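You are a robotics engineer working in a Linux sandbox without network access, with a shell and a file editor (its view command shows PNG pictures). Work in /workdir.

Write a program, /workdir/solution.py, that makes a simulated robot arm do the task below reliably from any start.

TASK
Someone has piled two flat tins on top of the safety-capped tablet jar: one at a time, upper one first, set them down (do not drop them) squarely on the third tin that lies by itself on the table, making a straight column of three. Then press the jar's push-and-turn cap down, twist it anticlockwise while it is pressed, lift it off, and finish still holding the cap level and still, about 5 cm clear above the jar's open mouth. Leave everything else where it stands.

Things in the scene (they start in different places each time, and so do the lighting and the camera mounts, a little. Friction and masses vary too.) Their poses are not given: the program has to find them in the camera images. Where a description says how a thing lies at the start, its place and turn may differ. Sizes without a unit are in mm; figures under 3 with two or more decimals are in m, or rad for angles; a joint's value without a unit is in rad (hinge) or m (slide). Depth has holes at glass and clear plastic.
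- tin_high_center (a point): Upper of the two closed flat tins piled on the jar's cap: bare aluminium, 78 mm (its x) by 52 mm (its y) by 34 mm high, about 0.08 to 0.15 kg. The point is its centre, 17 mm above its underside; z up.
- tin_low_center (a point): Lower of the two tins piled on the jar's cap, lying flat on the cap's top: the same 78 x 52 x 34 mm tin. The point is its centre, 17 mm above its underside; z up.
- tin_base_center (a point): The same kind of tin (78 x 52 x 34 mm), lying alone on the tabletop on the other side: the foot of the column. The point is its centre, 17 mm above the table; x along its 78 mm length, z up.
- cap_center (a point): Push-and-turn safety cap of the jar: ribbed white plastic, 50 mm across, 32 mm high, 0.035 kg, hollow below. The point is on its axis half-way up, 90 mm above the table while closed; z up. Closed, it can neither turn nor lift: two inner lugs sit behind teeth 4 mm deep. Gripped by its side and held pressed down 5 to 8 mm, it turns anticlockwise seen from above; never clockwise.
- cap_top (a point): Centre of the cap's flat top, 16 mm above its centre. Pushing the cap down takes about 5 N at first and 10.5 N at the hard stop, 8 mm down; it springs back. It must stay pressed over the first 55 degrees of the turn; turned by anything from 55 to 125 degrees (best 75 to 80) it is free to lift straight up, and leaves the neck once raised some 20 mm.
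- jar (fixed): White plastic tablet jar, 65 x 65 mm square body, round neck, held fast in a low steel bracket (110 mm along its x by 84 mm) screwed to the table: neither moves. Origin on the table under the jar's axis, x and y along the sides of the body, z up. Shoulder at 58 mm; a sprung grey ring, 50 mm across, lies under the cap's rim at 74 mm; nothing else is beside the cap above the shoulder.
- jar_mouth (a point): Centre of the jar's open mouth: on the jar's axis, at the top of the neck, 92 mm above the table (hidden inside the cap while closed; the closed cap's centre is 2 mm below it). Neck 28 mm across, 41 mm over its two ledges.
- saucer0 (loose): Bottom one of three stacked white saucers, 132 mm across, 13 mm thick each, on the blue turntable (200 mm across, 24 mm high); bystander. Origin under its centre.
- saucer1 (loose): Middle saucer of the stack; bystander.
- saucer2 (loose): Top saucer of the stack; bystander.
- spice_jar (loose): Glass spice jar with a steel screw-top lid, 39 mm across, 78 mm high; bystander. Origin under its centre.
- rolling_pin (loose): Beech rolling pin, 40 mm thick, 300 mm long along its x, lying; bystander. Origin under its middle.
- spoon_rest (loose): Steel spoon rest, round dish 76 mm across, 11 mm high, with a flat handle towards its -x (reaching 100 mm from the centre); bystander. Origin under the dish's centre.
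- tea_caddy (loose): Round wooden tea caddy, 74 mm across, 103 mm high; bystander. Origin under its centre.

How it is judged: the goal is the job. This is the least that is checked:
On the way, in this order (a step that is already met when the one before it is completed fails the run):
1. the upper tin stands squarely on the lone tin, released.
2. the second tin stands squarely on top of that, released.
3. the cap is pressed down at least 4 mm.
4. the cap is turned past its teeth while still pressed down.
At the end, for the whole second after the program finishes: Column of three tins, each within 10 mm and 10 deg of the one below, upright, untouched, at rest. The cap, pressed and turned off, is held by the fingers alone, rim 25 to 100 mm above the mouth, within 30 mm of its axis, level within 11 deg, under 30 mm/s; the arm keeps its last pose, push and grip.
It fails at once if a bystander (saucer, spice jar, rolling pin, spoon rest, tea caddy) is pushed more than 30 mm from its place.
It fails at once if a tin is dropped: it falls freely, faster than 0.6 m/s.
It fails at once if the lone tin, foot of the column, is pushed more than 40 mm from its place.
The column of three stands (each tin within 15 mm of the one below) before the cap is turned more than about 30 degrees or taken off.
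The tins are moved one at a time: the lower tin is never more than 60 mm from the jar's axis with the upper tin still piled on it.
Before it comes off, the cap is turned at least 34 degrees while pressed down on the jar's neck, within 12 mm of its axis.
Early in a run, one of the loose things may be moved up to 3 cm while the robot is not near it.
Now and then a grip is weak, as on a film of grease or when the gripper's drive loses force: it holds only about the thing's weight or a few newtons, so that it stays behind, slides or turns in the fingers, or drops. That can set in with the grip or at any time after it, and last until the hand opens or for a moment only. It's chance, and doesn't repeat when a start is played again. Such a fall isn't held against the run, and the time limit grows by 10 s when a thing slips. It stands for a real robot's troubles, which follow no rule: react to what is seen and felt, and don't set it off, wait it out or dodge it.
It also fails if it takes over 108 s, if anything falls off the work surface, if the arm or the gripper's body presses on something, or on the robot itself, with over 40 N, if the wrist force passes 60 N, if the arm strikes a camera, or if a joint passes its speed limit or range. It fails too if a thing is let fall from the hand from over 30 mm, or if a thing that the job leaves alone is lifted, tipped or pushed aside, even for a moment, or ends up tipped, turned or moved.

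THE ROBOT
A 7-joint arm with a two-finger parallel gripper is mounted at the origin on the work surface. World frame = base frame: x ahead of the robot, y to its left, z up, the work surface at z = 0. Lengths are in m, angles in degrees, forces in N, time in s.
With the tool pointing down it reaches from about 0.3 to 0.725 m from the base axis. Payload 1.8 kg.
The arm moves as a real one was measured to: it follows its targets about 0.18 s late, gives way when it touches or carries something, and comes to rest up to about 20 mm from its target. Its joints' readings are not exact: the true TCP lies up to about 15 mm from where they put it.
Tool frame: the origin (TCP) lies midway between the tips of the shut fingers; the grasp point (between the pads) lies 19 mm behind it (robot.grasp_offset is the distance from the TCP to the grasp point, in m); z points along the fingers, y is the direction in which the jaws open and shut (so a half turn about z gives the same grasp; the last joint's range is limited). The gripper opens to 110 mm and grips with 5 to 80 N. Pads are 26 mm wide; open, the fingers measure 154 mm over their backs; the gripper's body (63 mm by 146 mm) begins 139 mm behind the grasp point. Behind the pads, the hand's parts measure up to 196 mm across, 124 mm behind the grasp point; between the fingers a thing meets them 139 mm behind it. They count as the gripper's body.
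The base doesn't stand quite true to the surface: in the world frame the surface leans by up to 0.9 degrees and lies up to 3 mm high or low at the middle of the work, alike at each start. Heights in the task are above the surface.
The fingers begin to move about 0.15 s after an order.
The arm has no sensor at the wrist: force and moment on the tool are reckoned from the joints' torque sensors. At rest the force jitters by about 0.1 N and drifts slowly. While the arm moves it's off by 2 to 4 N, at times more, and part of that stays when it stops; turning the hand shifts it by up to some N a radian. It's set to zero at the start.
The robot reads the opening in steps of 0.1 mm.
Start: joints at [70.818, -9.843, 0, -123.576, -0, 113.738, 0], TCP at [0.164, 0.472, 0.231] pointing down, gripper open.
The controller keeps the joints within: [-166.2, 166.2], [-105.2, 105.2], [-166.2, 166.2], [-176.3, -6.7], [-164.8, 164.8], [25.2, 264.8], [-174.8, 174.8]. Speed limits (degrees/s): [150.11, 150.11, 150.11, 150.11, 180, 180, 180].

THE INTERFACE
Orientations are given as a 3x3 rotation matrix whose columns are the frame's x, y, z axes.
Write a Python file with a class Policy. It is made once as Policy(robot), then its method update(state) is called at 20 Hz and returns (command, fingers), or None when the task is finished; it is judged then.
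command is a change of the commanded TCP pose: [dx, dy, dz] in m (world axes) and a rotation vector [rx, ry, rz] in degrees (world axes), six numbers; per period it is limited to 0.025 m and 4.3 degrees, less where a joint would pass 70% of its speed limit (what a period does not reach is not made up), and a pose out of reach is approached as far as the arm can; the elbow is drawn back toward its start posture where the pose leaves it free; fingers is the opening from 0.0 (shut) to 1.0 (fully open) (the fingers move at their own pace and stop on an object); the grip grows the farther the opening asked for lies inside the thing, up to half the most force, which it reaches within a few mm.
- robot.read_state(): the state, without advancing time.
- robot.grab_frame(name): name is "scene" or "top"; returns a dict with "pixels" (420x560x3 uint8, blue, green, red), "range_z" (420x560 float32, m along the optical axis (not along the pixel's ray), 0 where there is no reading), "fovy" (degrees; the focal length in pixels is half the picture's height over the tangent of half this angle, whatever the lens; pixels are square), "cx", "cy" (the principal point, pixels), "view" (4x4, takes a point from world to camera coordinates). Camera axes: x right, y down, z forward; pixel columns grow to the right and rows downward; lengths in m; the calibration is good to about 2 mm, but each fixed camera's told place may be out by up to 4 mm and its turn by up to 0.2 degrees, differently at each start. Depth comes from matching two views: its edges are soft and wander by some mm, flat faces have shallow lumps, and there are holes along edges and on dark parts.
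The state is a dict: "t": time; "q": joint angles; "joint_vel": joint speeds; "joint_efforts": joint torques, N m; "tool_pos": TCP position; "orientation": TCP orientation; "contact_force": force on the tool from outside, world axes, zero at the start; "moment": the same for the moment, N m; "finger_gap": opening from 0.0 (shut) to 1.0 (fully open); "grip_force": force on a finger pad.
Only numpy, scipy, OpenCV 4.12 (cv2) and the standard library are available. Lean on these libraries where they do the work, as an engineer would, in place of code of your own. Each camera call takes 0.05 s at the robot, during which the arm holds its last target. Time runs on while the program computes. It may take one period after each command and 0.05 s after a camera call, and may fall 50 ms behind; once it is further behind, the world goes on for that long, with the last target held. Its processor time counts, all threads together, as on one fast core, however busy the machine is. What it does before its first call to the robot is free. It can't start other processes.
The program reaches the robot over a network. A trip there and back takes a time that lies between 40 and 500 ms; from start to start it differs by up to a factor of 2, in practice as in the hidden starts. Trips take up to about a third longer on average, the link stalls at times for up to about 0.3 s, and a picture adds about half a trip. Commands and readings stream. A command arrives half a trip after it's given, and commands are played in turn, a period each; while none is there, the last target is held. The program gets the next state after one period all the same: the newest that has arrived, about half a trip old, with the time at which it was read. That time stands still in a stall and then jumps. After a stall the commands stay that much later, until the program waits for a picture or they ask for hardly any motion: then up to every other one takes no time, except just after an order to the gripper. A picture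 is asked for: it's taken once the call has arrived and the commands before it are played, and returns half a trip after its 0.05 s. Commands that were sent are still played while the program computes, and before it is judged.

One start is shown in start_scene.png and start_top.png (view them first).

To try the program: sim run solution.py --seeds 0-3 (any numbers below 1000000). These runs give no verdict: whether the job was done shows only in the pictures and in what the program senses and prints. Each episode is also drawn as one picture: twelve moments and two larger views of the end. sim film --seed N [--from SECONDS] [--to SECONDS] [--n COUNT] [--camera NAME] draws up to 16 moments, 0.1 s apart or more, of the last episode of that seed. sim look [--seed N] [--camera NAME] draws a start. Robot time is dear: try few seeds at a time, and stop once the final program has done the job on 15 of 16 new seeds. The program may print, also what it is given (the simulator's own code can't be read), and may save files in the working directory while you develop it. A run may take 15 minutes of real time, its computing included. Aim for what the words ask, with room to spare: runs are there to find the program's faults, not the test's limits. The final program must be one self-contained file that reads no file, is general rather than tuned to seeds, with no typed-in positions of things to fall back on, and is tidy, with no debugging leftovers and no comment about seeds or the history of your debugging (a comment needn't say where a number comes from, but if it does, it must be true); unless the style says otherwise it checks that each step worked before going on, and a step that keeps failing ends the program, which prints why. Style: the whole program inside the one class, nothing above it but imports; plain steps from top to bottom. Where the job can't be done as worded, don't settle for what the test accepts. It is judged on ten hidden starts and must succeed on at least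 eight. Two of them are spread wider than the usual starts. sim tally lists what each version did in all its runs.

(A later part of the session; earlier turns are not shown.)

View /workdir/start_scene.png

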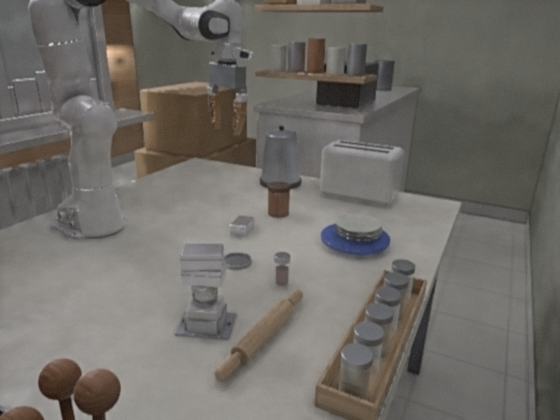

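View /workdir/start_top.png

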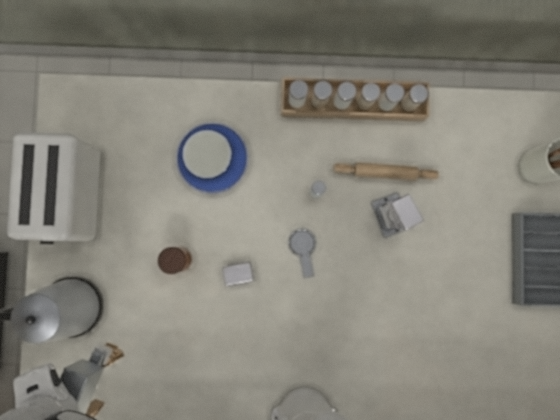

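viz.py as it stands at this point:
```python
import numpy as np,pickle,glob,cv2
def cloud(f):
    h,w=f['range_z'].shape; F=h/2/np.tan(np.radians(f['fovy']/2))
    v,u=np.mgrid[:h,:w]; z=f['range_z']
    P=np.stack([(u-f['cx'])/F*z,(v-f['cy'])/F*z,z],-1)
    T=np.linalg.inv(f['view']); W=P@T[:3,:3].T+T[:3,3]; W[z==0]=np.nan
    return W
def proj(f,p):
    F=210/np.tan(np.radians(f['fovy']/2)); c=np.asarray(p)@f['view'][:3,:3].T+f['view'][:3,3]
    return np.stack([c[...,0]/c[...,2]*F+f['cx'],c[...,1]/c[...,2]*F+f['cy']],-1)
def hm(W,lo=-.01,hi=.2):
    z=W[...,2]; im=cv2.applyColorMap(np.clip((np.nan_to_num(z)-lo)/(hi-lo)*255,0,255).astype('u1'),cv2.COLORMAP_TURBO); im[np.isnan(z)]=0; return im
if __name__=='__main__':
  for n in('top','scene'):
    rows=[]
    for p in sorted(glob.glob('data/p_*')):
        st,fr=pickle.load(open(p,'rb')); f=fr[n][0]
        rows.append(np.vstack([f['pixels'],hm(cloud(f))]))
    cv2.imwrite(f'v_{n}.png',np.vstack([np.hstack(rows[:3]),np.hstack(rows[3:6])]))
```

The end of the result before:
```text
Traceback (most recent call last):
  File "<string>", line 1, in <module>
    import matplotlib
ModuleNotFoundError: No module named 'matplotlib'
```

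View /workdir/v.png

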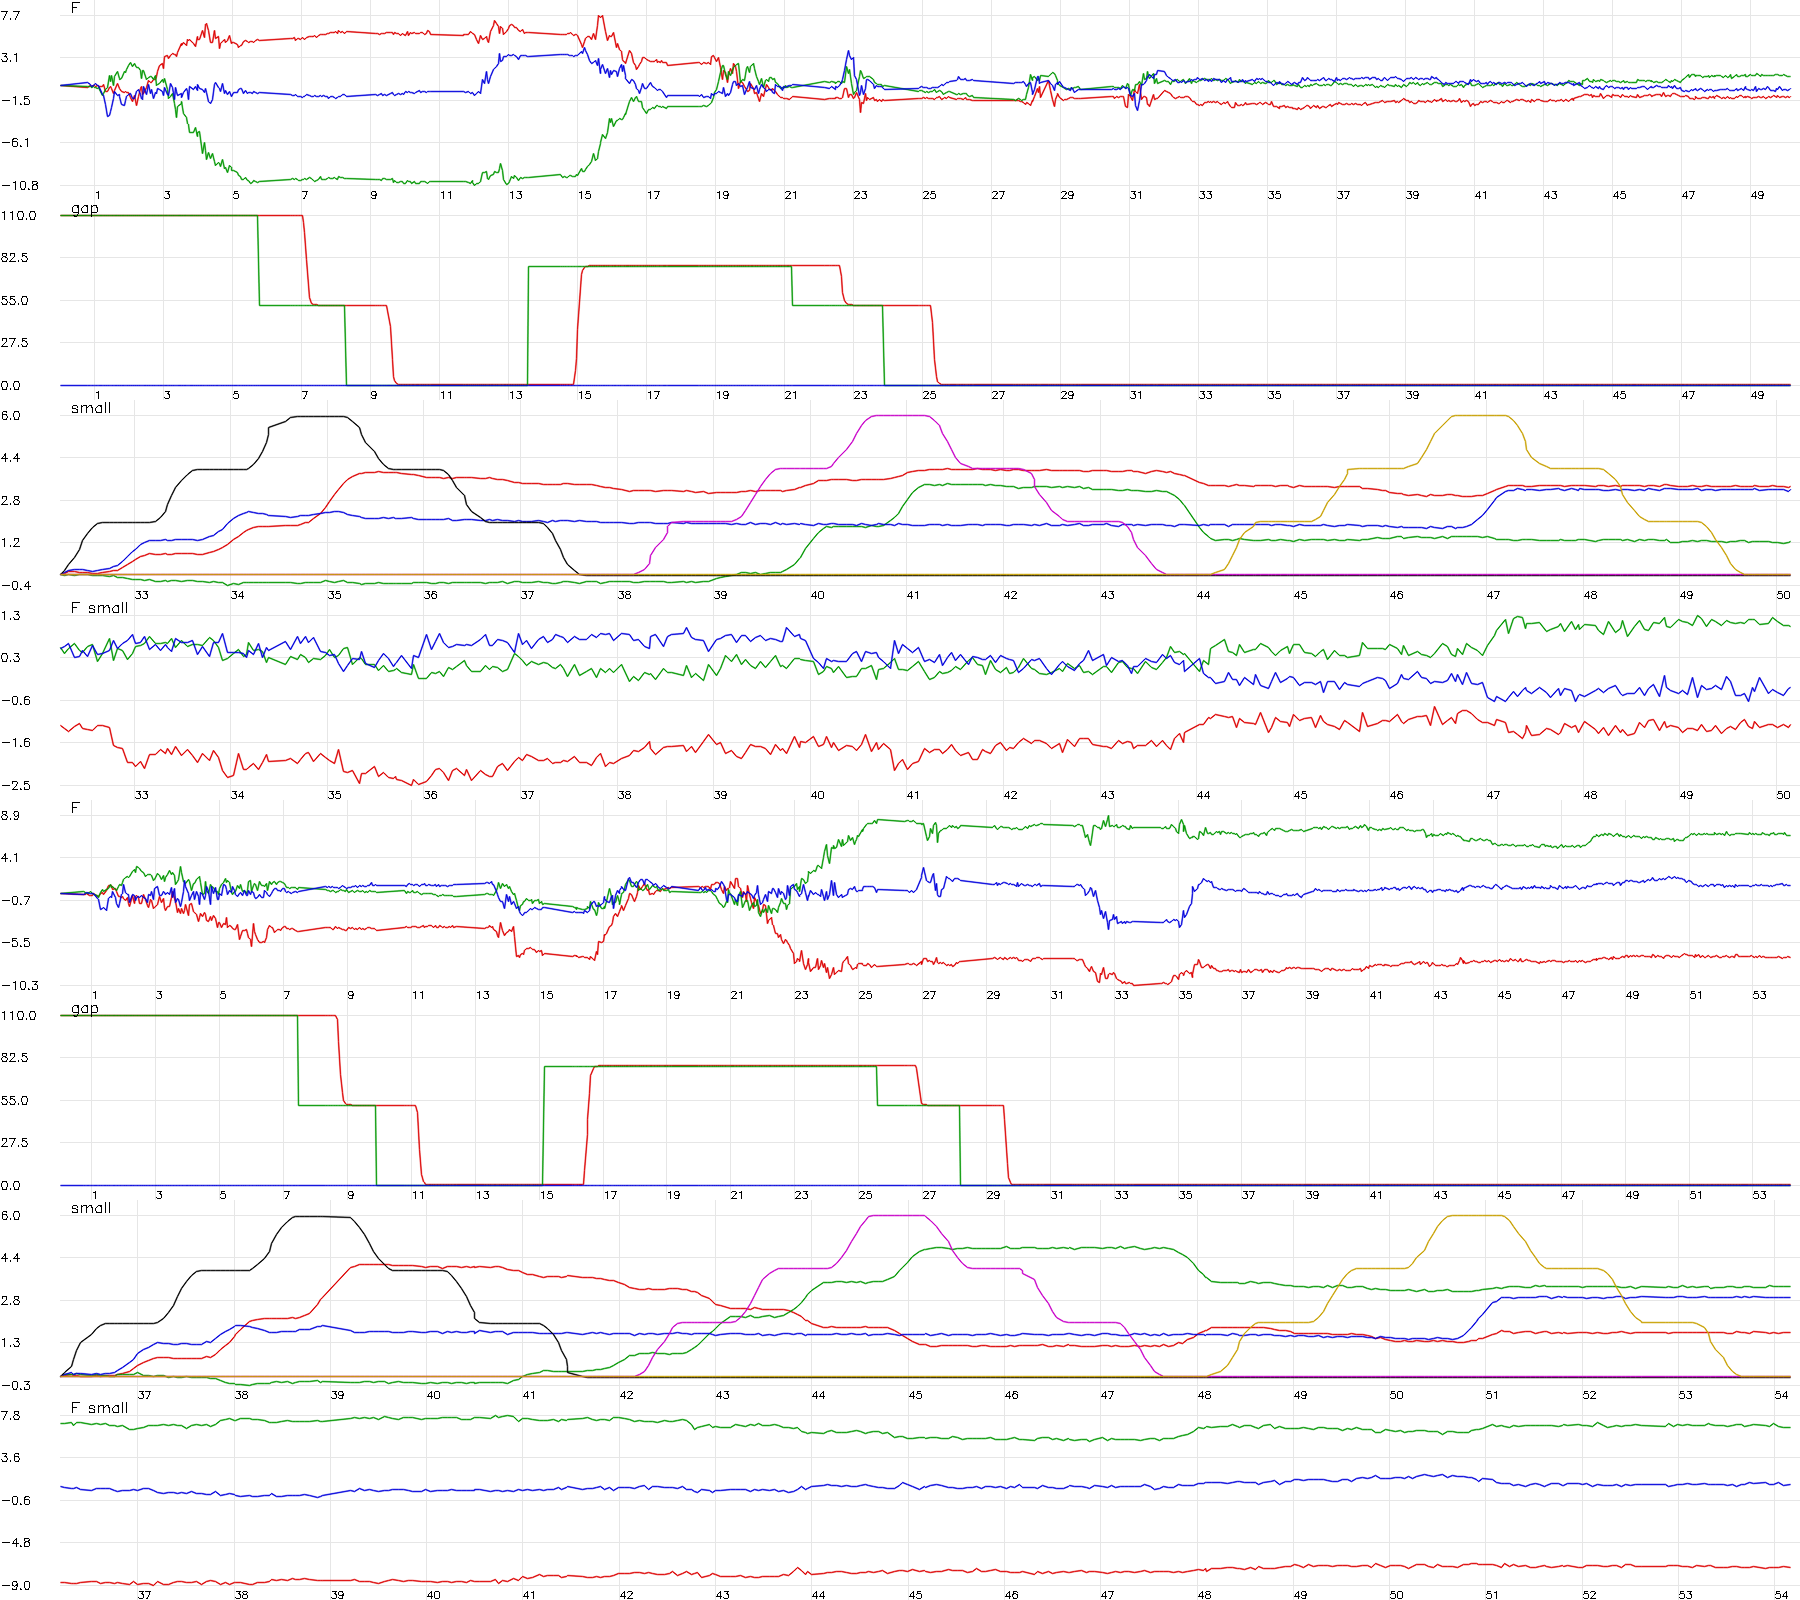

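```bash
cd /workdir; cat > z4.py <<'E'
from viz import *
rows=[]
for k,p in enumerate(sorted(glob.glob('data/m_*'))):
    log,pics=pickle.load(open(p,'rb')); cols=[]
    for tag,st,fr in pics:
        if tag not in('pile','pile_s','pile90','base_hi','base','base_s'): continue
        f=fr['scene']; W=cloud(f); L=((W-st['tool_pos'])@st['orientation'])*1e3
        m=(abs(L[...,0])<90)&(abs(L[...,1])<120)&(L[...,2]<15)&(L[...,2]>-280)
        P=L[m]; C=f['pixels'][m]
        a=np.full((300,240,3),255,'u1'); b=np.full((300,240,3),255,'u1'); c=np.full((300,240,3),255,'u1')
        for im in (a,b,c):
            for g in range(0,300,20): cv2.line(im,(0,g),(240,g),(225,225,225)); cv2.line(im,(g,0),(g,300),(225,225,225))
        cv2.rectangle(c,(120-73,150-31),(120+73,150+31),(0,200,0))
        for q,col in zip(P,C):
            col=tuple(int(x) for x in col)
            cv2.circle(a,(int(q[1]+120),int(q[2]+280)),1,col,-1); cv2.circle(b,(int(q[0]+120),int(q[2]+280)),1,col,-1)
            if -225<q[2]<-165: cv2.circle(c,(int(q[1]+120),int(q[0]+150)),0,(0,0,0),-1)
            if -110<q[2]<-60: cv2.circle(c,(int(q[1]+120),int(q[0]+150)),0,(0,0,255),-1)
        u,v=proj(f,st['tool_pos']+[0,0,.12]).astype(int)+100
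        d=cv2.resize(cv2.copyMakeBorder(f['pixels'],100,100,100,100,0)[v-75:v+75,u-60:u+60],(240,300),interpolation=cv2.INTER_CUBIC)
        cols.append(np.hstack([a,b,c,d]))
    rows.append(np.vstack(cols))
cv2.imwrite('v.png',np.hstack(rows))
E
python3 z4.py
```

View /workdir/v.png

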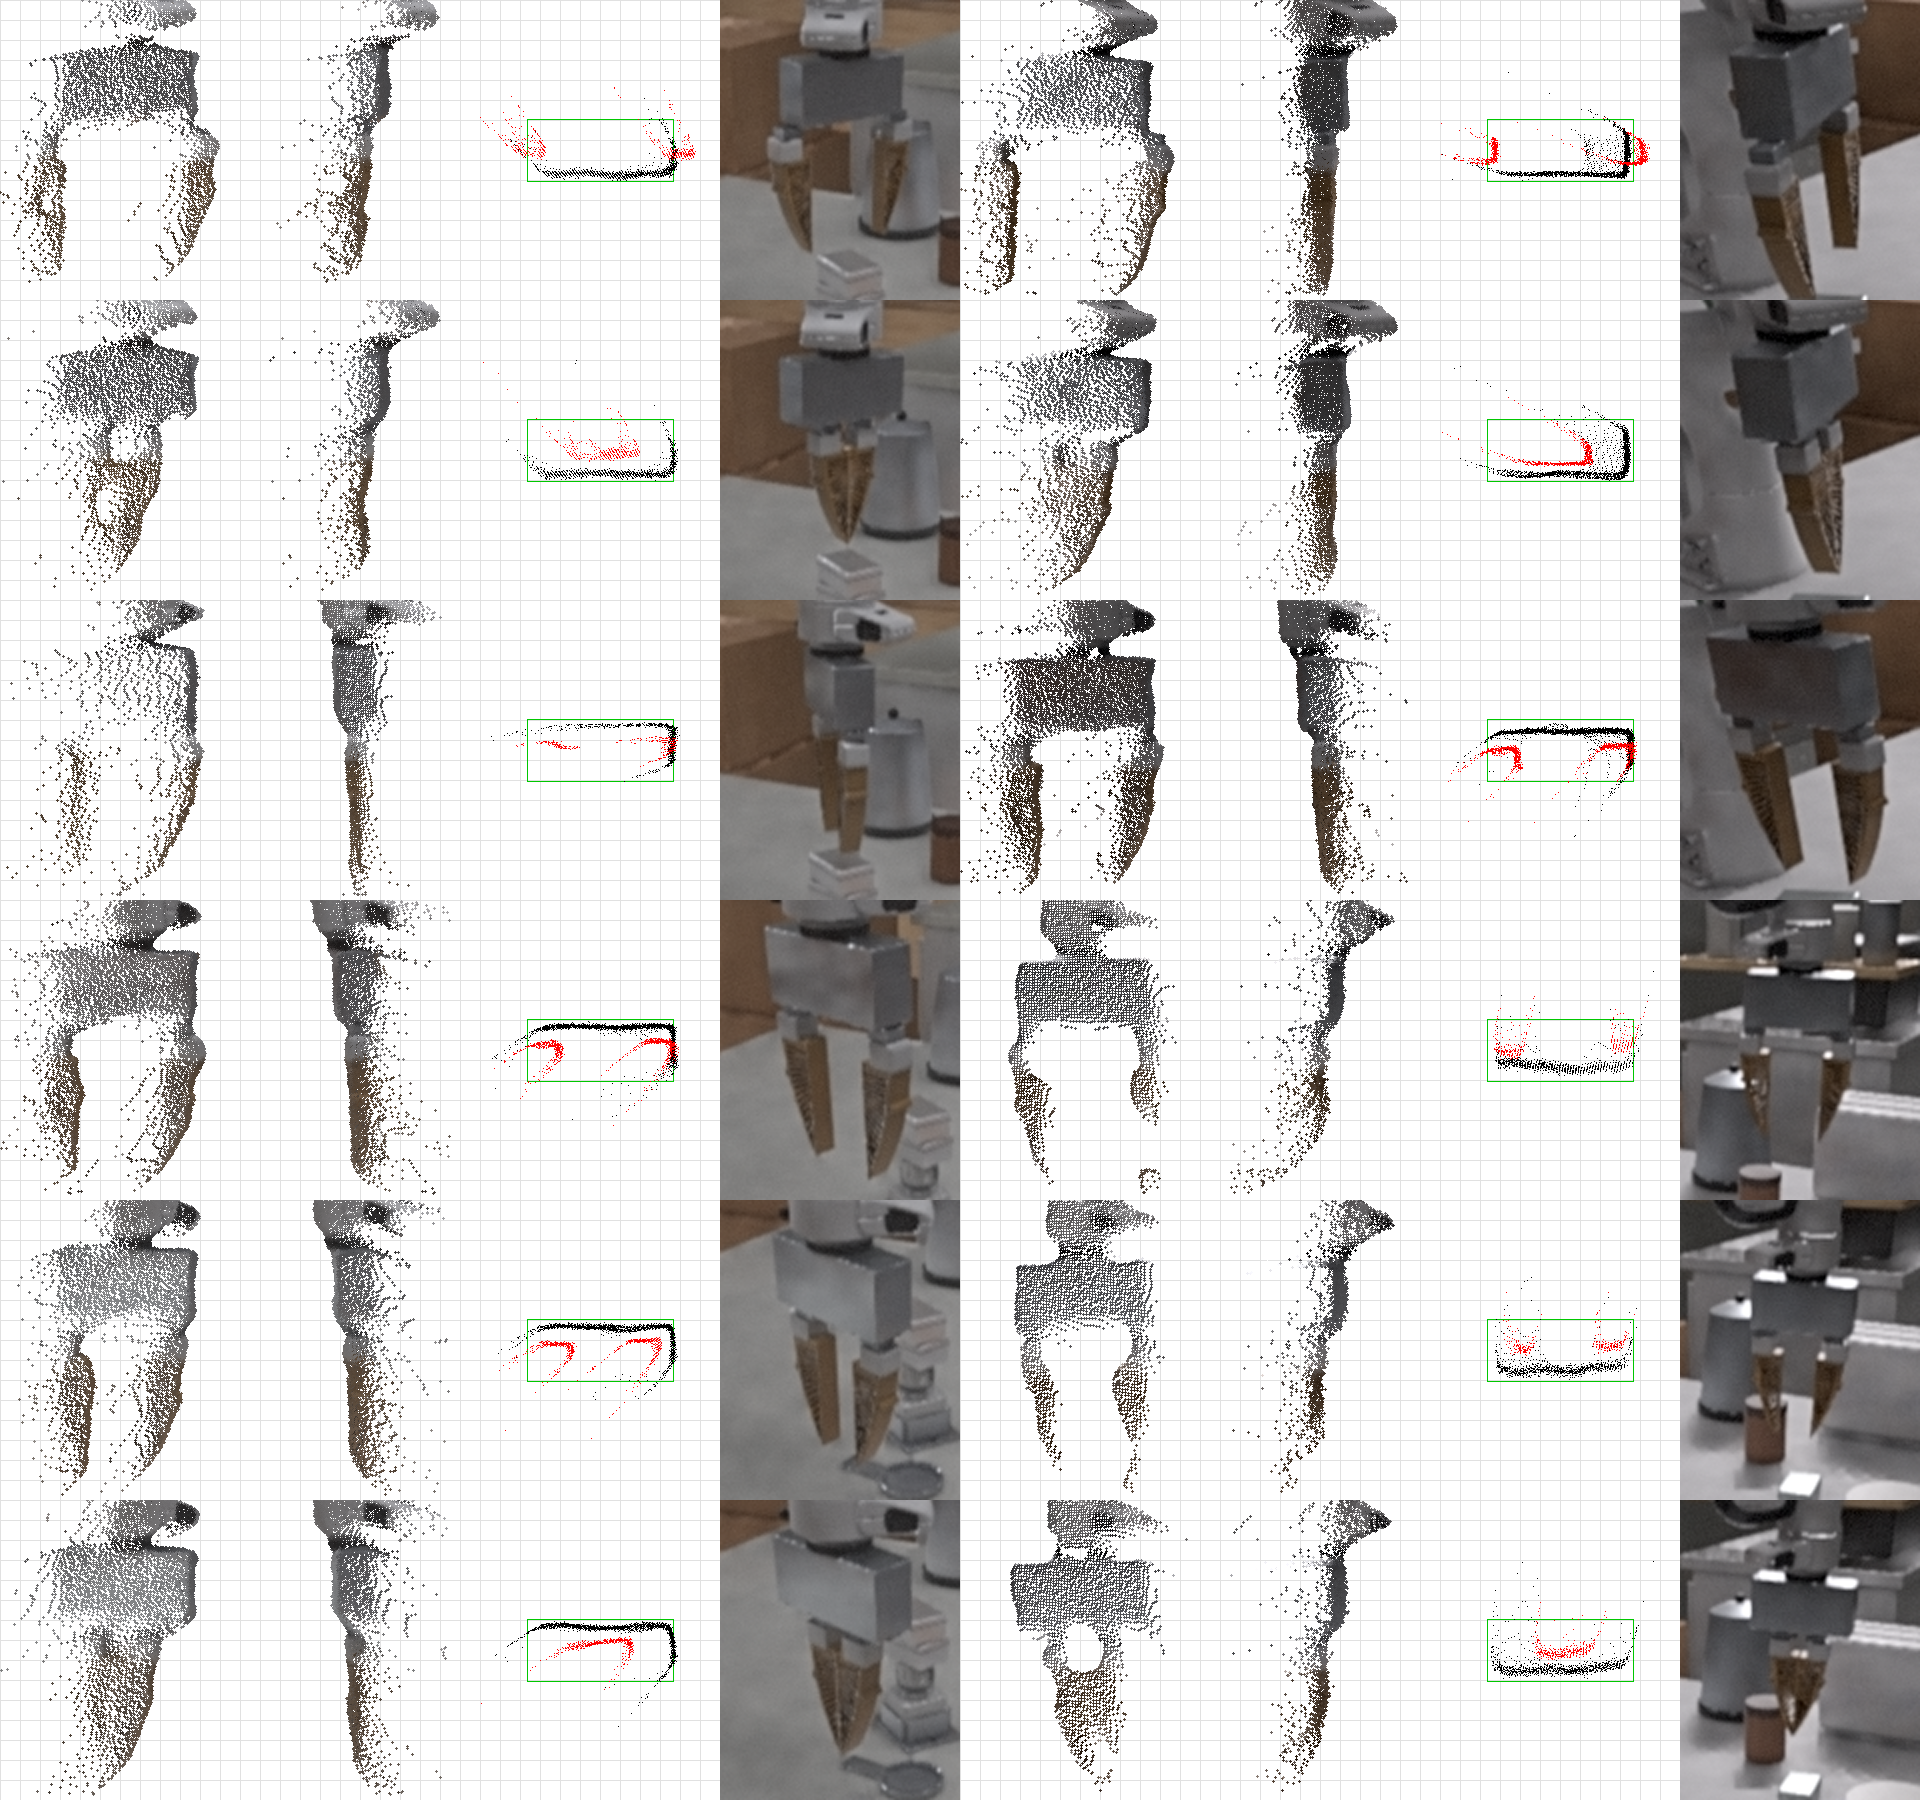

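```bash
cd /workdir; cat > fit.py <<'E'
from viz import *
from scipy import ndimage as ni
from scipy.optimize import minimize
import itertools
def Rz(a): a=np.radians(a); return np.array([[np.cos(a),-np.sin(a),0],[np.sin(a),np.cos(a),0],[0,0,1]])
def eye(f): return np.linalg.inv(f['view'])[:3,3]
def box_edges(f,c,R,size):
    h=np.asarray(size)/2; e=(eye(f)-c)@R; out=[]
    for a in range(3):
        i,j=(a+1)%3,(a+2)%3
        for si in(-1,1):
            for sj in(-1,1):
                if si*e[i]>h[i] or sj*e[j]>h[j]:
                    p=np.zeros((2,3)); p[:,a]=-h[a],h[a]; p[:,i]=si*h[i]; p[:,j]=sj*h[j]; out.append(p@R.T+c)
    return np.array(out)
def grads(f):
    if 'g' not in f:
        I=cv2.GaussianBlur(np.log(f['pixels'].astype('f4')+20),(0,0),.6)
        f['g']=[cv2.Sobel(I,-1,1,0,scale=1/8),cv2.Sobel(I,-1,0,1,scale=1/8)]
    return f['g']
def score(f,E,shifts,n=12,parts=2):
    # E (m,2,3) shifts (k,3)
    gx,gy=grads(f)
    uv=proj(f,E[None]+shifts[:,None,None]).astype('f4')
    t=np.linspace(.1,.9,n,dtype='f4')[:,None]
    d=uv[:,:,1]-uv[:,:,0]; P=uv[:,:,:1]+d[:,:,None]*t
    k,m=P.shape[:2]; M=P.reshape(k,-1,2)
    G=[cv2.remap(g,M,None,cv2.INTER_CUBIC).reshape(k,m,parts,-1,3).mean(3) for g in(gx,gy)]
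    L=np.linalg.norm(d,axis=-1)+1e-6
    s=np.linalg.norm(G[0]*(d[...,1]/L)[...,None,None]-G[1]*(d[...,0]/L)[...,None,None],axis=-1)
    return (np.sqrt(s+.01).mean(-1)*L).sum(1)/L.sum(1)
TIN=(.078,.052,.034)
def grid(a,b,r,st):
    g=np.arange(-r,r+st/2,st); return (g[:,None,None]*a+g[None,:,None]*b).reshape(-1,3)
def fit_top(f,c,yaw):
    X,Y=np.eye(3)[:2]
    for r,st,ya in((.007,.001,np.arange(-12,13,2)),(.0012,.0003,np.arange(-2,2.1,.5))):
        S=grid(X,Y,r,st); sc=np.array([score(f,box_edges(f,c,Rz(yaw+a),TIN),S) for a in ya])
        i,j=np.unravel_index(sc.argmax(),sc.shape); c=c+S[j]; yaw+=ya[i]
    return c,yaw,sc.max()
def basis(f,c):
    d=c-eye(f); d/=np.linalg.norm(d); a=np.cross(d,[0,0,1]); a/=np.linalg.norm(a); return a,np.cross(a,d),d
def depth_res(f,c,R,size,er=3):
    W=cloud(f); o=eye(f); F=210/np.tan(np.radians(f['fovy']/2)); v,u=np.mgrid[:420,:560]
    D=np.stack([(u-f['cx'])/F,(v-f['cy'])/F,np.ones(u.shape)],-1)@f['view'][:3,:3]; Dl=D@R; ol=(o-c)@R; h=np.asarray(size)/2
    t1=(-h-ol)/Dl;t2=(h-ol)/Dl; tn=np.minimum(t1,t2).max(-1); tf=np.maximum(t1,t2).min(-1)
    m=ni.binary_erosion(tn<tf,iterations=er)&(f['range_z']>0)
    return np.median(((f['range_z']-tn)*np.linalg.norm(D,axis=-1))[m])
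def fit_scene(f,E,c,r=.016):
    a,b,d=basis(f,c); s=np.zeros(3)
    for r,st in((r,.001),(.001,.00025)):
        S=s+grid(a,b,r,st); sc=score(f,E,S); s=S[sc.argmax()]
    return s,sc.max()
def table(f):
    W=cloud(f); m=(W[...,0]>.25)&(W[...,0]<.75)&(abs(W[...,1])<.4); P=W[m]; c=np.zeros(3)
    A=np.c_[P[:,:2],np.ones(len(P))]
    for tol in(.02,.01,.007):
        k=abs(P[:,2]-A@c)<tol; c=np.linalg.lstsq(A[k],P[k,2],rcond=None)[0]
    return c
def find(f,pl,top):
    W=cloud(f); h=W[...,2]-W[...,0]*pl[0]-W[...,1]*pl[1]-pl[2]; roi=(W[...,0]>.3)&(W[...,0]<.75)&(abs(W[...,1])<.4)
    l,n=ni.label(ni.binary_opening(roi&(abs(ni.median_filter(np.nan_to_num(h),3)-top)<.014)&~np.isnan(h)))
    for i in range(1,n+1):
        P=W[l==i]
        if len(P)<150: continue
        rc=cv2.minAreaRect((P[:,:2]*1000).astype('f4'))
        if abs(max(rc[1])-76)<15 and abs(min(rc[1])-50)<15:
            c=P.mean(0); c[2]=c[:2]@pl[:2]+pl[2]+top-.017; w,V=np.linalg.eigh(np.cov(P[:,:2].T)); return c,np.degrees(np.arctan(V[1,1]/V[0,1]))
def draw(f,E,c,s=30,Z=240):
    u,v=proj(f,c).astype(int); im=cv2.resize(cv2.copyMakeBorder(f['pixels'],s,s,s,s,0)[v:v+2*s,u:u+2*s],(Z,Z),interpolation=cv2.INTER_CUBIC)
    im=cv2.normalize(im,None,0,255,cv2.NORM_MINMAX)
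    for e in E:
        q=((proj(f,e)-[u-s,v-s]+.5)*Z/2/s-.5)*16; cv2.line(im,tuple(q[0].astype(int)),tuple(q[1].astype(int)),(0,255,0),1,cv2.LINE_AA,4)
    return im
if __name__=='__main__':
  rows=[];np.set_printoptions(precision=1,suppress=True)
  for p in sorted(glob.glob('data/p_*')):
    st,fr=pickle.load(open(p,'rb')); pl=table(fr['top'][0]); pls=table(fr['scene'][0]); row=[]
    print('plane',pl[:2]*57.3,pl@[.5,0,1]*1e3,pls[:2]*57.3,pls@[.5,0,1]*1e3)
    for top in(.174,.034):
      for k in(0,1):
        f=fr['top'][k]; c0,y0=find(f,pl,top); c,y,s=fit_top(f,c0,y0)
        g=fr['scene'][k]; E=box_edges(g,c,Rz(y),TIN); sh,s2=fit_scene(g,E,c,.012); dr=depth_res(g,c+sh,Rz(y),TIN); a,b,d=basis(g,c)
        print(' ',c*1e3,round(y,1),'from depth',(c-c0)[:2]*1e3,round(y-y0,1),'%.3f'%s,'| scene',np.array([sh@a,sh@b,dr])*1e3,(sh+d*dr)*1e3,'%.3f'%s2)
      row+=[draw(f,box_edges(f,c,Rz(y),TIN),c),draw(f,[],c),draw(g,E+sh,c),draw(g,[],c)]
    rows.append(np.hstack(row))
  cv2.imwrite('v.png',np.vstack(rows))
E
python3 fit.py
```

View /workdir/v.png

```text
plane [-0.3 -0.5] -0.6522525109685703 [-0.3 -0.6] -6.355639108960344
  [ 401.2 -249.9  158.9] -11.9 from depth [ 3.6 -5.3] 12.5 0.266 | scene [-0.7 -4.5  7.1] [-3.8  2.5 -7.1] 0.288
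  [ 401.2 -250.1  158.9] -12.7 from depth [ 4.3 -5. ] 6.5 0.265 | scene [-0.7 -4.5  7.4] [-4.   2.6 -7.3] 0.290
  [530.  158.   14.9] -52.5 from depth [ 2.7 -0.3] -2.5 0.308 | scene [-2.2 -1.7 11.3] [-6.3  7.3 -6.7] 0.335
  [529.9 158.1  14.9] -52.8 from depth [2.  0.7] 9.0 0.308 | scene [-2.2 -1.7  8. ] [-4.9  4.6 -5.2] 0.332
plane [-0.2 -0.4] -6.5251044076024876 [-0.4 -0.2] 5.272437752276512
  [503.9  79.1 150. ] -31.8 from depth [0.6 0.7] -11.5 0.423 | scene [-2.2 11.3 -8. ] [-0.5 -3.7 13.5] 0.262
  [503.9  79.  150. ] -31.9 from depth [ 1.7 -1. ] -13.0 0.424 | scene [-1.7 11.3 -6.3] [-0.8 -2.1 12.8] 0.263
  [ 565.  -174.4   11.4] 73.5 from depth [ 3.  -0.4] -7.5 0.402 | scene [-5.2  5.8 -7.1] [-2.9 -5.   8.8] 0.276
  [ 565.1 -174.3   11.4] 73.6 from depth [ 1.7 -0.4] 0.5 0.400 | scene [-5.2  5.8 -7.2] [-2.9 -5.1  8.9] 0.277
plane [-0.1 -0.4] -0.15319738795631604 [-0.1 -0.3] -2.363458354865185
  [522.8 152.7 155.6] -12.3 from depth [ 3.2 -0.6] 3.5 0.336 | scene [-5.5  2.3  7.3] [-8.4  4.1 -0.5] 0.339
  [523.  152.8 155.6] -12.2 from depth [ 1.3 -1.7] 10.5 0.338 | scene [-6.   2.3  5.7] [-8.2  2.6  0.1] 0.338
  [ 587.4 -125.9   17.7] 14.2 from depth [ 3.  -0.7] 4.0 0.315 | scene [-6.   0.3  5.5] [-7.6  0.7 -2.9] 0.310
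  [ 587.2 -125.8   17.7] 14.9 from depth [ 4.4 -0.3] 8.0 0.310 | scene [-6.2  0.3  5.5] [-7.8  0.5 -2.8] 0.311
plane [-0.3 -0.2] -4.972729451097903 [-0.2 -0.2] -6.028265908285044
  [ 436.  -289.6  153.2] 23.8 from depth [-2.7 -5.4] -10.0 0.316 | scene [-3.5 -3.2 -3.3] [ 0.8 -5.6 -1.4] 0.370
  [ 435.9 -289.9  153.2] 23.7 from depth [-1.7 -2.3] -5.5 0.317 | scene [-3.2 -3.2 -4.4] [ 1.7 -6.1 -1. ] 0.369
  [558.8 305.4  10.8] -79.5 from depth [-1.3  3.6] -3.0 0.344 | scene [ 1.5 -5.5 -2.2] [ 3.  -3.4 -4.2] 0.467
  [559.  305.3  10.8] -80.2 from depth [-2.3  3.3] -4.0 0.346 | scene [ 1.3 -5.5 -2. ] [ 2.7 -3.2 -4.3] 0.466
plane [-0.4 -0.5] -2.380585423922427 [-0.3 -0.4] 3.1624563863087514
  [541.4 171.7 152.9] -7.2 from depth [3.3 1.7] -5.0 0.320 | scene [-1.   5.5 -4.3] [ 0.  -2.3  6.7] 0.355
  [542.5 171.9 152.9] -6.1 from depth [4.3 2. ] 2.5 0.319 | scene [-2.   5.5 -3.3] [-1.3 -1.9  6.3] 0.354
  [ 615.1 -207.2   15.7] 89.5 from depth [3.  0.7] 10.0 0.355 | scene [ 0.3  0.  -5.3] [ 2.6 -3.3  3.2] 0.295
  [ 615.  -207.3   15.7] 89.4 from depth [ 4.  -2.7] 1.5 0.355 | scene [ 0.3  0.  -6.1] [ 3.  -3.8  3.7] 0.295
plane [-0.3 -0.4] -7.2063311433876 [-0.4 -0.5] -2.0430233459680767
  [ 507.9 -185.2  150.9] -15.4 from depth [-3.3 -5.4] 11.0 0.269 | scene [ 3.   1.5 -6.4] [ 5.5 -2.   4.2] 0.451
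  [ 508.2 -185.3  150.9] -15.2 from depth [-2.3 -6.4] 11.0 0.269 | scene [ 2.8  1.5 -6.5] [ 5.4 -2.3  4.3] 0.450
  [567.5 110.1   8.6] 27.2 from depth [-5.4  0.3] 0.5 0.268 | scene [ 4.   1.5 -8.5] [ 6.6 -4.3  5.3] 0.329
  [567.7 110.1   8.7] 27.4 from depth [-4.   3.3] -3.0 0.270 | scene [ 3.8  1.5 -8.3] [ 6.3 -4.3  5.3] 0.330
```

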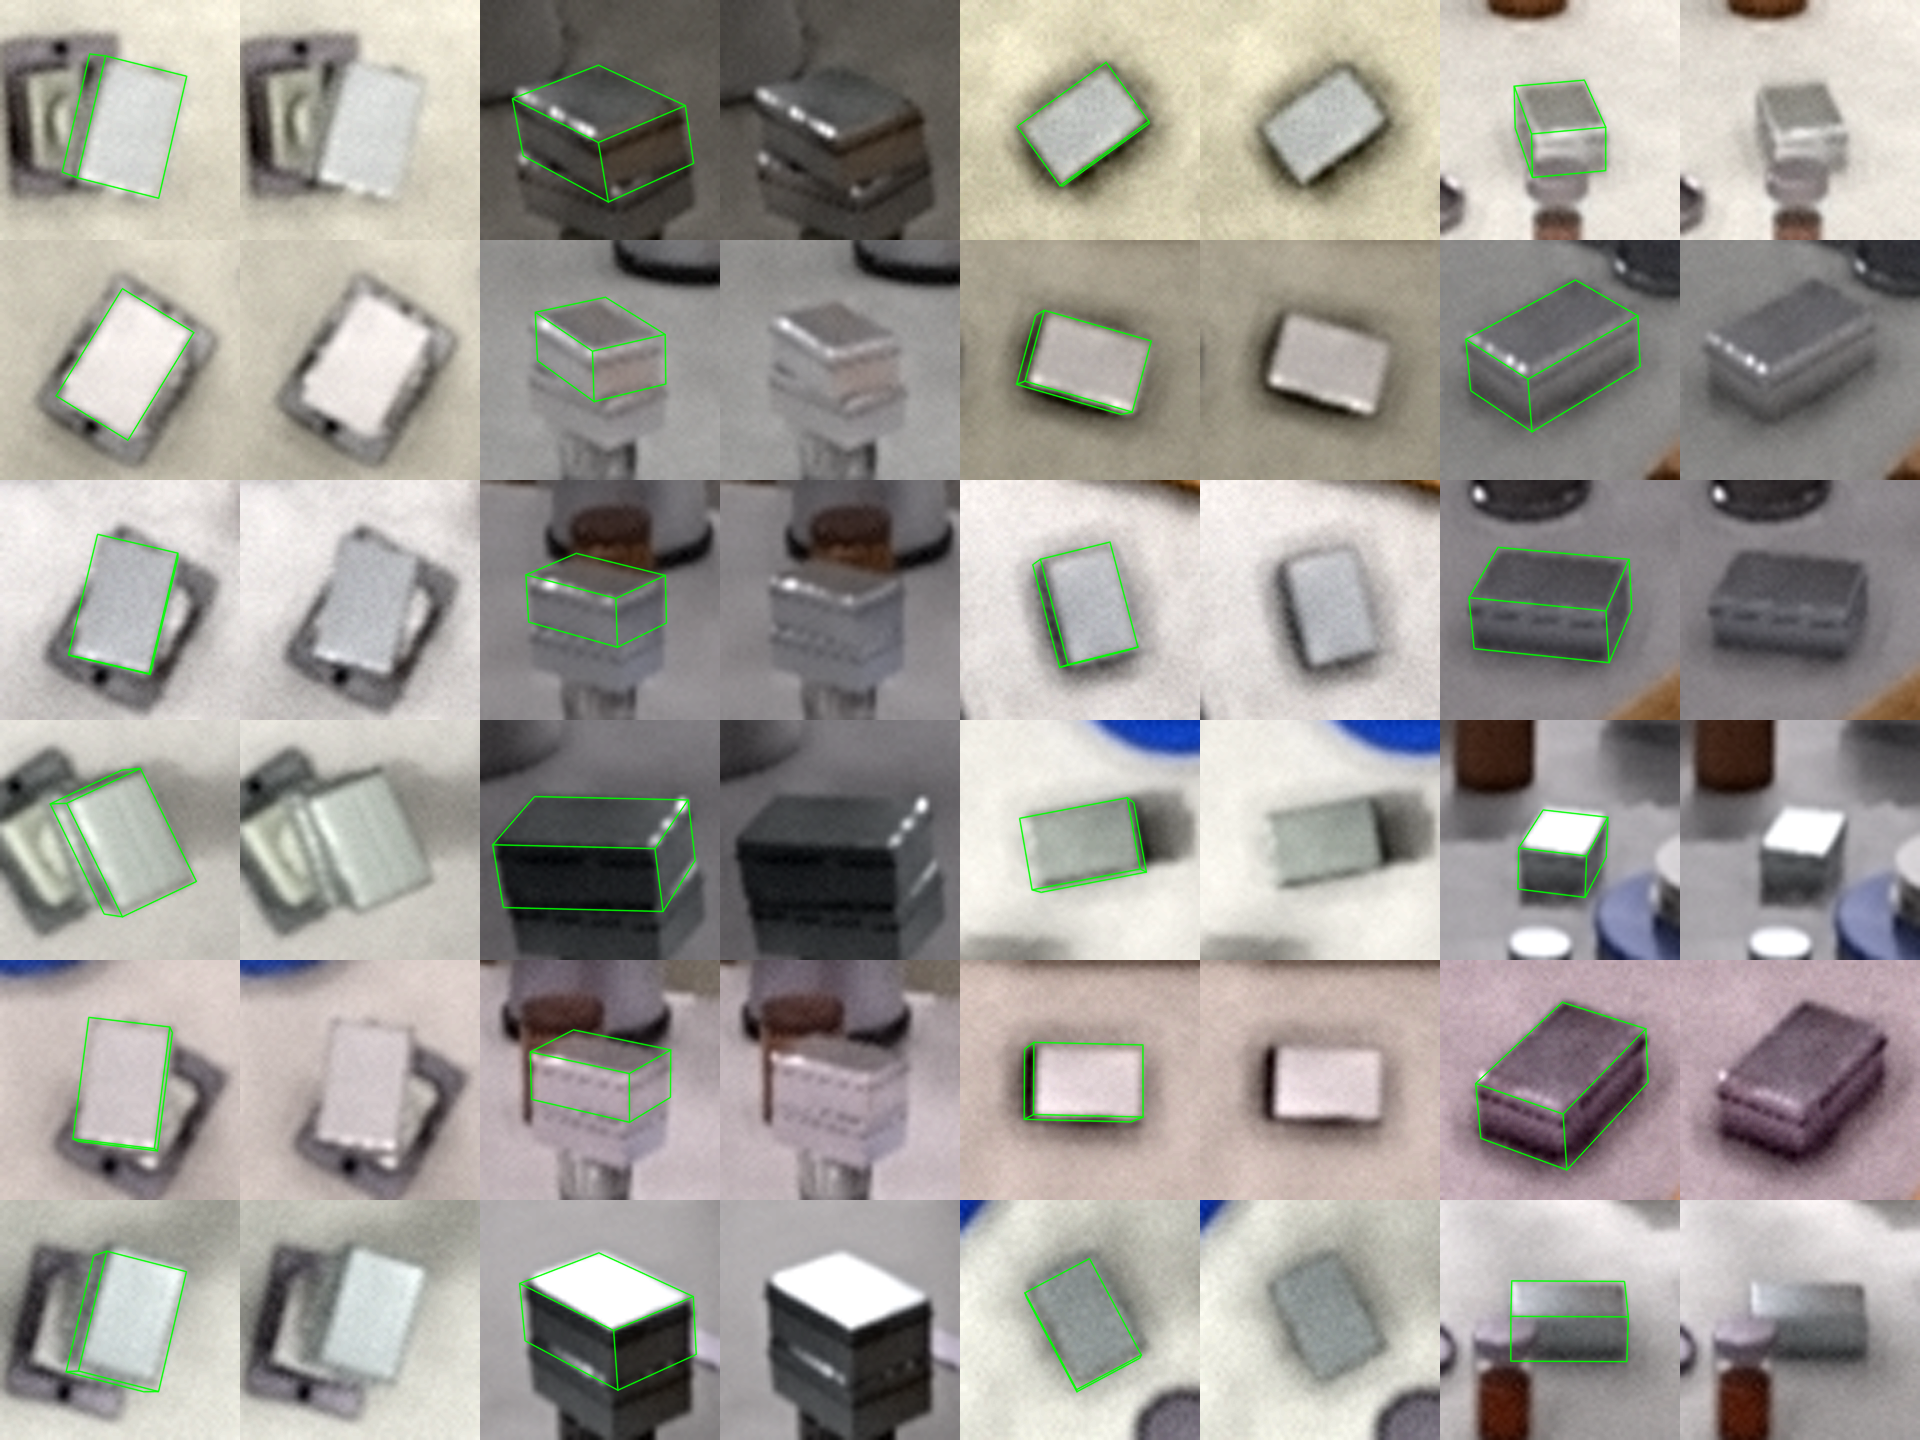

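```bash
cd /workdir; cat > fith.py <<'E'
from fit import *
np.set_printoptions(precision=1,suppress=True,linewidth=160)
def hand_edges(f,st,P,parts=(1,1)):
    bx,by,z0,z1,w,tt,zm,tm,zr,tr=P*1e-3
    R=st['orientation']; t=st['tool_pos']; g=st['finger_gap']*.055; E=[]
    if parts[0]: E+=list(box_edges(f,t-R[:,2]*(z0+z1)/2,R,(bx,by,z1-z0)))
    e=(eye(f)-t)@R; near=np.sign(e[0])
    if parts[1]:
      for s in(-1,1):
        prof=[(g+tt,0),(g+tm,-zm),(g+tr,-zr)]
        inner=s*e[1]<g; L=[]
        for x in(-1,1):
            if x==near or inner: L.append([(x*w/2,s*g,0),(x*w/2,s*g,-zm)]); L.append([(x*w/2,s*g,-zm),(x*w/2,s*g,-zr)])
            for (y0,a),(y1,b) in zip(prof,prof[1:]):
                if x==near or (s*e[1]-y0)*(a-b)+(e[2]-a)*(y1-y0)>0: L.append([(x*w/2,s*y0,a),(x*w/2,s*y1,b)])
        L.append([(-w/2,s*g,0),(w/2,s*g,0)])
        E+=list(np.array(L)@R.T+t)
    return np.array(E)
P0=np.array([63,146,158,232,26,3,60,26,120,35.])
if __name__=='__main__':
  S=[]
  for k,p in enumerate(sorted(glob.glob('data/m_*'))):
    log,pics=pickle.load(open(p,'rb'))
    S+=[(tag,st,fr['scene']) for tag,st,fr in pics if tag in('pile','pile_c','pile_s','pile90','base_hi','base')]
  P=P0.copy()
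  for it in range(4):
    sh=[]
    for tag,st,f in S:
        R=st['orientation'];t=st['tool_pos']; bc=t-R[:,2]*.195
        s,sc=fit_scene(f,hand_edges(f,st,P),t,.02); a,b,d=basis(f,bc)
        dr=depth_res(f,bc+s,R,(P[0]*1e-3,P[1]*1e-3,.07),5)
        sh.append(s+d*dr)
    for j in range(len(P)):
        if j in(6,8): continue
        c=np.arange(-5,5.1,.5); v=[sum(score(f,hand_edges(f,st,P+np.eye(10)[j]*x),s[None])[0] for (tag,st,f),s in zip(S,sh)) for x in c]; P[j]+=c[np.argmax(v)]
    print(P)
  ims=[]
  for (tag,st,f),s in zip(S,sh):
    t=st['tool_pos'];a,b,d=basis(f,t)
    o=[fit_scene(f,hand_edges(f,st,P,pp)+s,t,.005)[0] for pp in((1,0),(0,1))]
    print(tag,s*1e3,np.array([s@a,s@b,s@d])*1e3,[np.array([x@a,x@b])*1e3 for x in o])
    ims.append(draw(f,hand_edges(f,st,P)+s,t+[0,0,.11],70,480))
  cv2.imwrite('v.png',np.vstack([np.hstack(ims[i:i+4]) for i in(0,4,8)]))
E
python3 fith.py
```

View /workdir/v.png

```text
[ 58.  141.  156.  232.   26.5   3.   60.   28.  120.   39.5]
[ 53.  141.  154.5 232.   25.5   2.5  60.   28.5 120.   40.5]
[ 50.5 142.5 153.5 231.5  24.    2.5  60.   28.5 120.   40. ]
[ 49.  143.5 153.5 231.   24.    2.   60.   28.5 120.   40.5]
pile [-2.3 -1.5  1.3] [-2.8  1.2 -0.5] [array([ 1., -0.]), array([-0.8,  3.5])]
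pile_c [-2.3 -1.5  1.8] [-2.8  1.6 -0.7] [array([ 1.2, -0.3]), array([0. , 2.8])]
pile_s [-2.7 -2.2  0.9] [-3.5  0.6 -0.8] [array([ 2.2, -0. ]), array([-0.5,  3.8])]
pile90 [-4.4  0.6  7. ] [-3.5  7.5  0. ] [array([3. , 0.3]), array([-1.2, -2.3])]
base_hi [1.1 1.4 0.6] [1.7 0.8 0.2] [array([-0.8, -0.2]), array([0.5, 4. ])]
base [-0.8  2.   6.8] [ 0.5  6.9 -1.7] [array([-1., -6.]), array([-0.2, -0.2])]
pile [-3.2  9.6 -6.5] [ 4.8 -2.4 10.8] [array([-1.2, -0.5]), array([ 0.2, -2.5])]
pile_c [-3.9 10.6 -5.2] [ 5.  -0.8 11.3] [array([-1.5, -2. ]), array([ 0., -3.])]
pile_s [-1.5  8.  -6. ] [ 4.8 -2.9  8.4] [array([-1., -2.]), array([ 0.2, -0.8])]
pile90 [ 0.1  7.2 -4. ] [ 5.2 -1.7  6.2] [array([-1. , -2.2]), array([ 0.2, -1.2])]
base_hi [-8.1  6.7 -8.3] [-5.  -5.6 11.2] [array([ 3. , -3.8]), array([-0.2,  2.8])]
base [ -4.2   5.1 -12.1] [-2.  -9.3 10.1] [array([0.2, 0.2]), array([-3.8,  6. ])]
```

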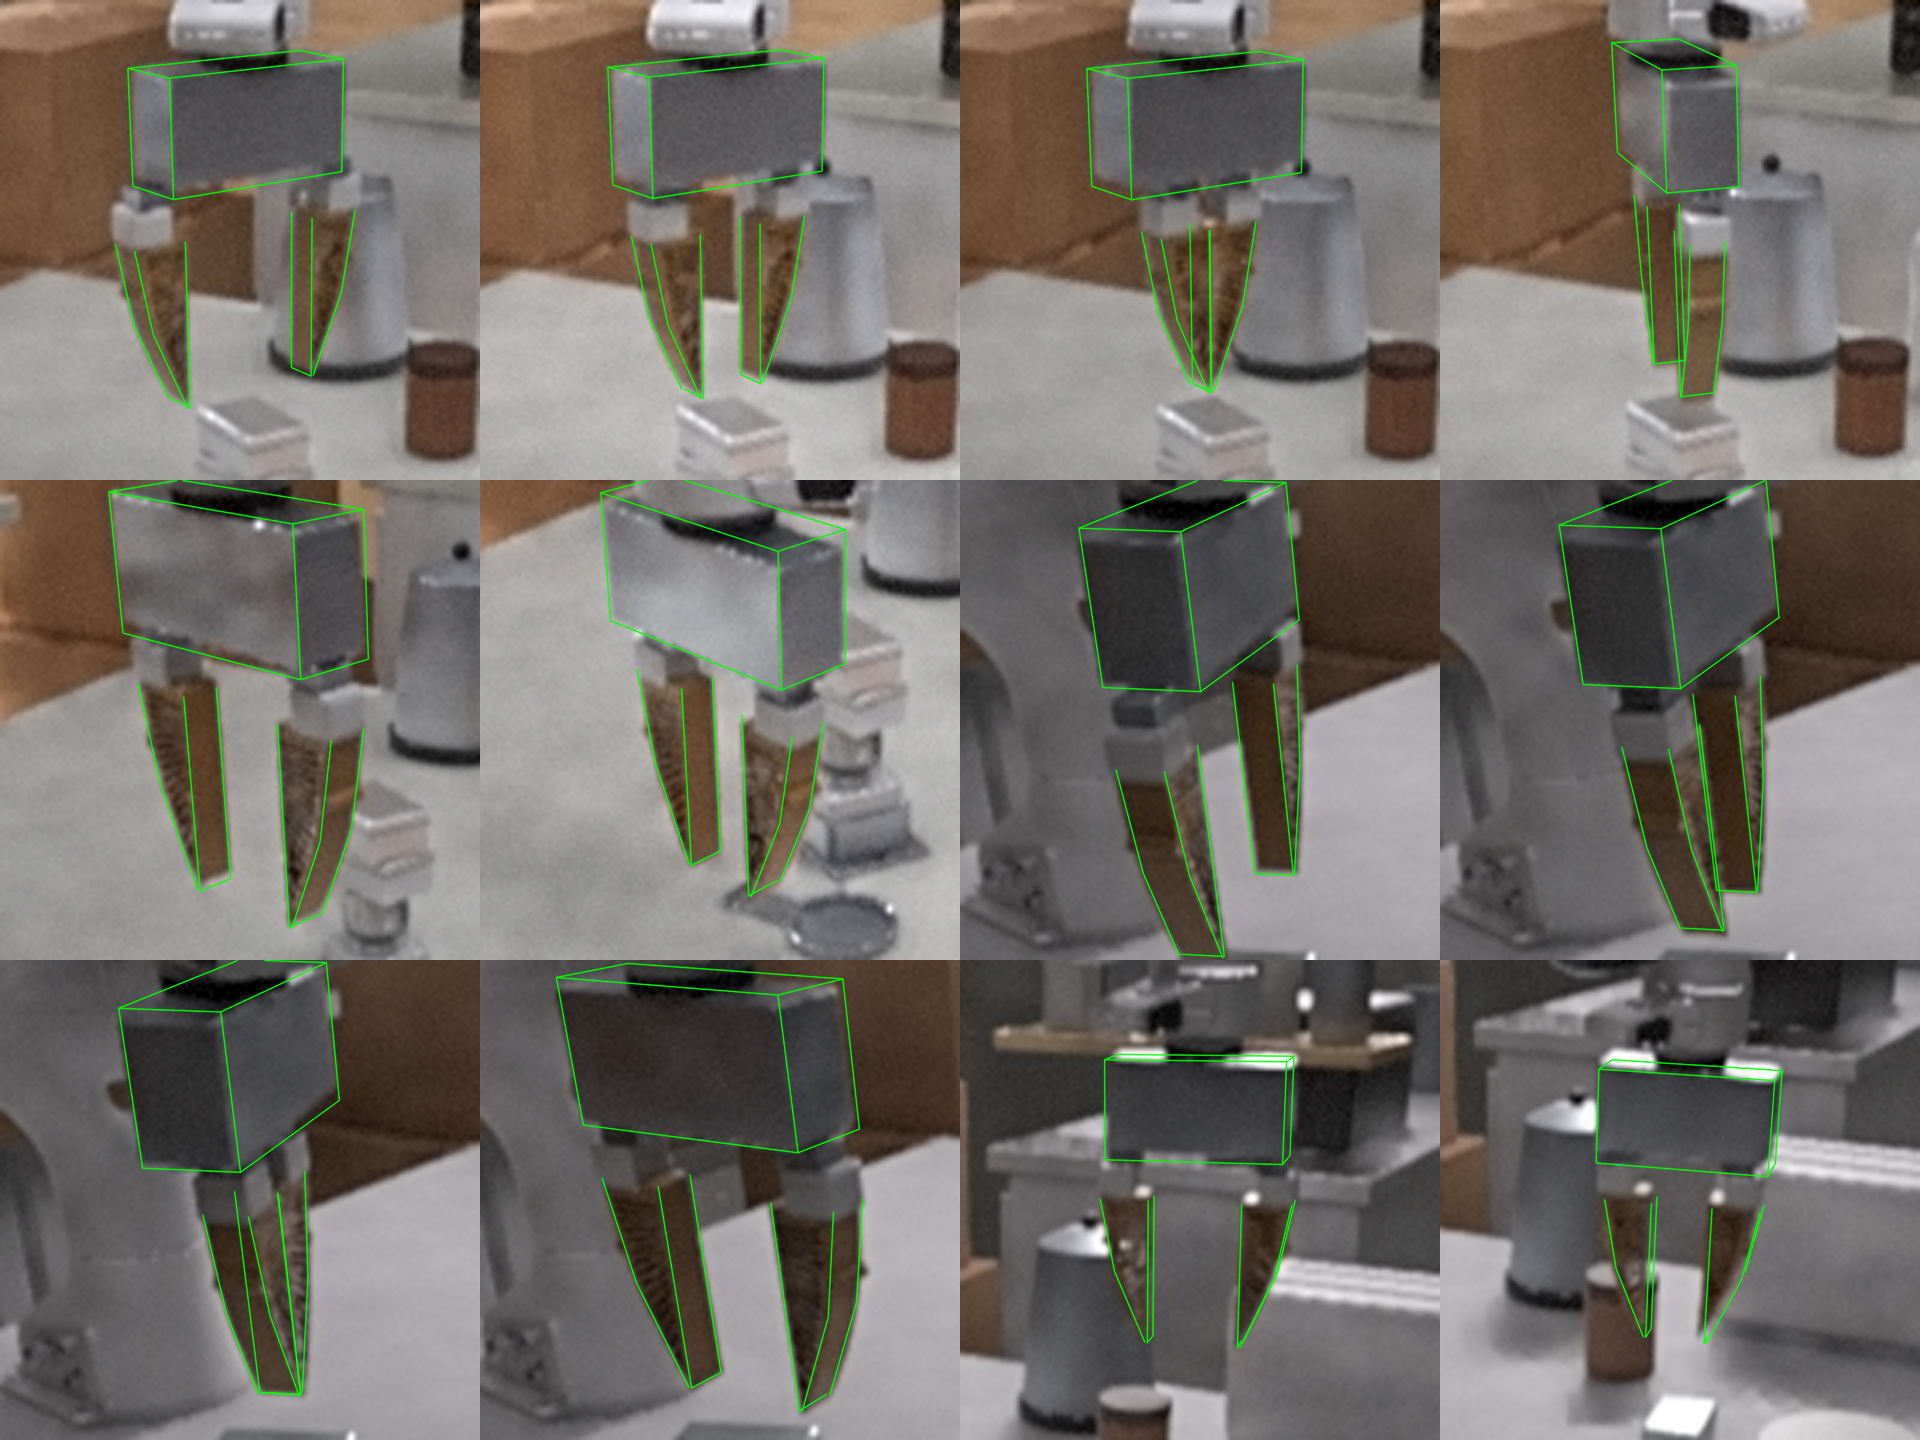

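```bash
cd /workdir; cat > fith2.py <<'E'
from fith import *
import fit,sys
def grads(f):
    if 'g' not in f:
        I=cv2.GaussianBlur(f['pixels'].astype('f4')/100,(0,0),.6)
        f['g']=[cv2.Sobel(I,-1,1,0,scale=1/8),cv2.Sobel(I,-1,0,1,scale=1/8)]
    return f['g']
fit.grads=grads
S=[]
for k,p in enumerate(sorted(glob.glob('data/m_*'))):
    log,pics=pickle.load(open(p,'rb'))
    S+=[(tag,st,fr['scene']) for tag,st,fr in pics if tag in('pile','pile_c','pile_s','pile90','base_hi','base')]
P=np.array([50,144,158,228,26,3,60,28,120,40.])
def shifts(P):
    sh=[]
    for tag,st,f in S:
        R=st['orientation'];t=st['tool_pos']; bc=t-R[:,2]*.193
        s,sc=fit_scene(f,hand_edges(f,st,P),t,.018); a,b,d=basis(f,bc)
        sh.append(s+d*depth_res(f,bc+s,R,(P[0]*1e-3,P[1]*1e-3,.07),5))
    return sh
for it in range(3):
    sh=shifts(P)
    for j in(0,1,2,3,5,7,9):
        c=np.arange(-4,4.1,1); v=[]
        for x in c:
            v.append(sum(score(f,hand_edges(f,st,P+np.eye(10)[j]*x),s+grid(*basis(f,st['tool_pos'])[:2],.004,.001)).max() for (tag,st,f),s in zip(S,sh)))
        P[j]+=c[np.argmax(v)]
    print(P,max(v))
for (tag,st,f),s in zip(S,shifts(P)):
    t=st['tool_pos'];a,b,d=basis(f,t)
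    o=[fit_scene(f,hand_edges(f,st,P,pp)+s,t,.005)[0] for pp in((1,0),(0,1))]
    print(tag,s*1e3,np.array([s@a,s@b,s@d])*1e3,[np.array([x@a,x@b])*1e3 for x in o])
E
python3 fith2.py
```

```text
[ 48. 144. 157. 227.  26.   2.  60.  29. 120.  40.] 5.2028213
[ 48. 144. 156. 226.  26.   2.  60.  29. 120.  41.] 5.2125554
[ 48. 144. 156. 226.  26.   2.  60.  29. 120.  41.] 5.213291
pile [-1.8 -2.8  6.6] [-3.   5.6 -3.7] [array([1.8, 0.2]), array([-0.5, -0.5])]
pile_c [-1.7 -2.6  6.5] [-2.8  5.6 -3.6] [array([1.5, 0.5]), array([-1.5, -0.5])]
pile_s [-2.  -3.5  6.4] [-3.5  5.3 -4.1] [array([2.2, 0.2]), array([-0.8, -0.8])]
pile90 [-3.6 -0.2  5.2] [-3.2  5.4 -0.3] [array([ 2.5, -0.5]), array([-1.2, -0.3])]
base_hi [1.8 0.5 4.4] [ 1.8  3.7 -2.4] [array([-0.8,  0.2]), array([0.3, 1.2])]
base [-0.3  0.8  4.4] [ 0.2  4.2 -1.5] [array([-0.5, -0.5]), array([0.3, 3. ])]
pile [-1.6  7.8 -4.8] [ 4.5 -1.8  7.8] [array([-1. , -0.5]), array([ 0.3, -2.3])]
pile_c [-2.1  8.5 -4.9] [ 4.8 -1.6  8.7] [array([-1.5, -1.8]), array([ 0.2, -1.3])]
pile_s [-1.1  6.9 -4.6] [ 4.3 -2.   6.9] [array([-0.5, -0.5]), array([ 0.3, -1.8])]
pile90 [ 0.8  6.1 -5.7] [ 5.  -3.8  5.6] [array([-1.5,  0.5]), array([0.8, 0.5])]
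base_hi [-7.4  5.7 -6.2] [-4.8 -3.8  9.4] [array([ 2., -0.]), array([-0.5, -0.3])]
base [-6.5  3.5 -5.4] [-4.7 -3.2  7.2] [array([ 3., -1.]), array([-1.,  1.])]
```

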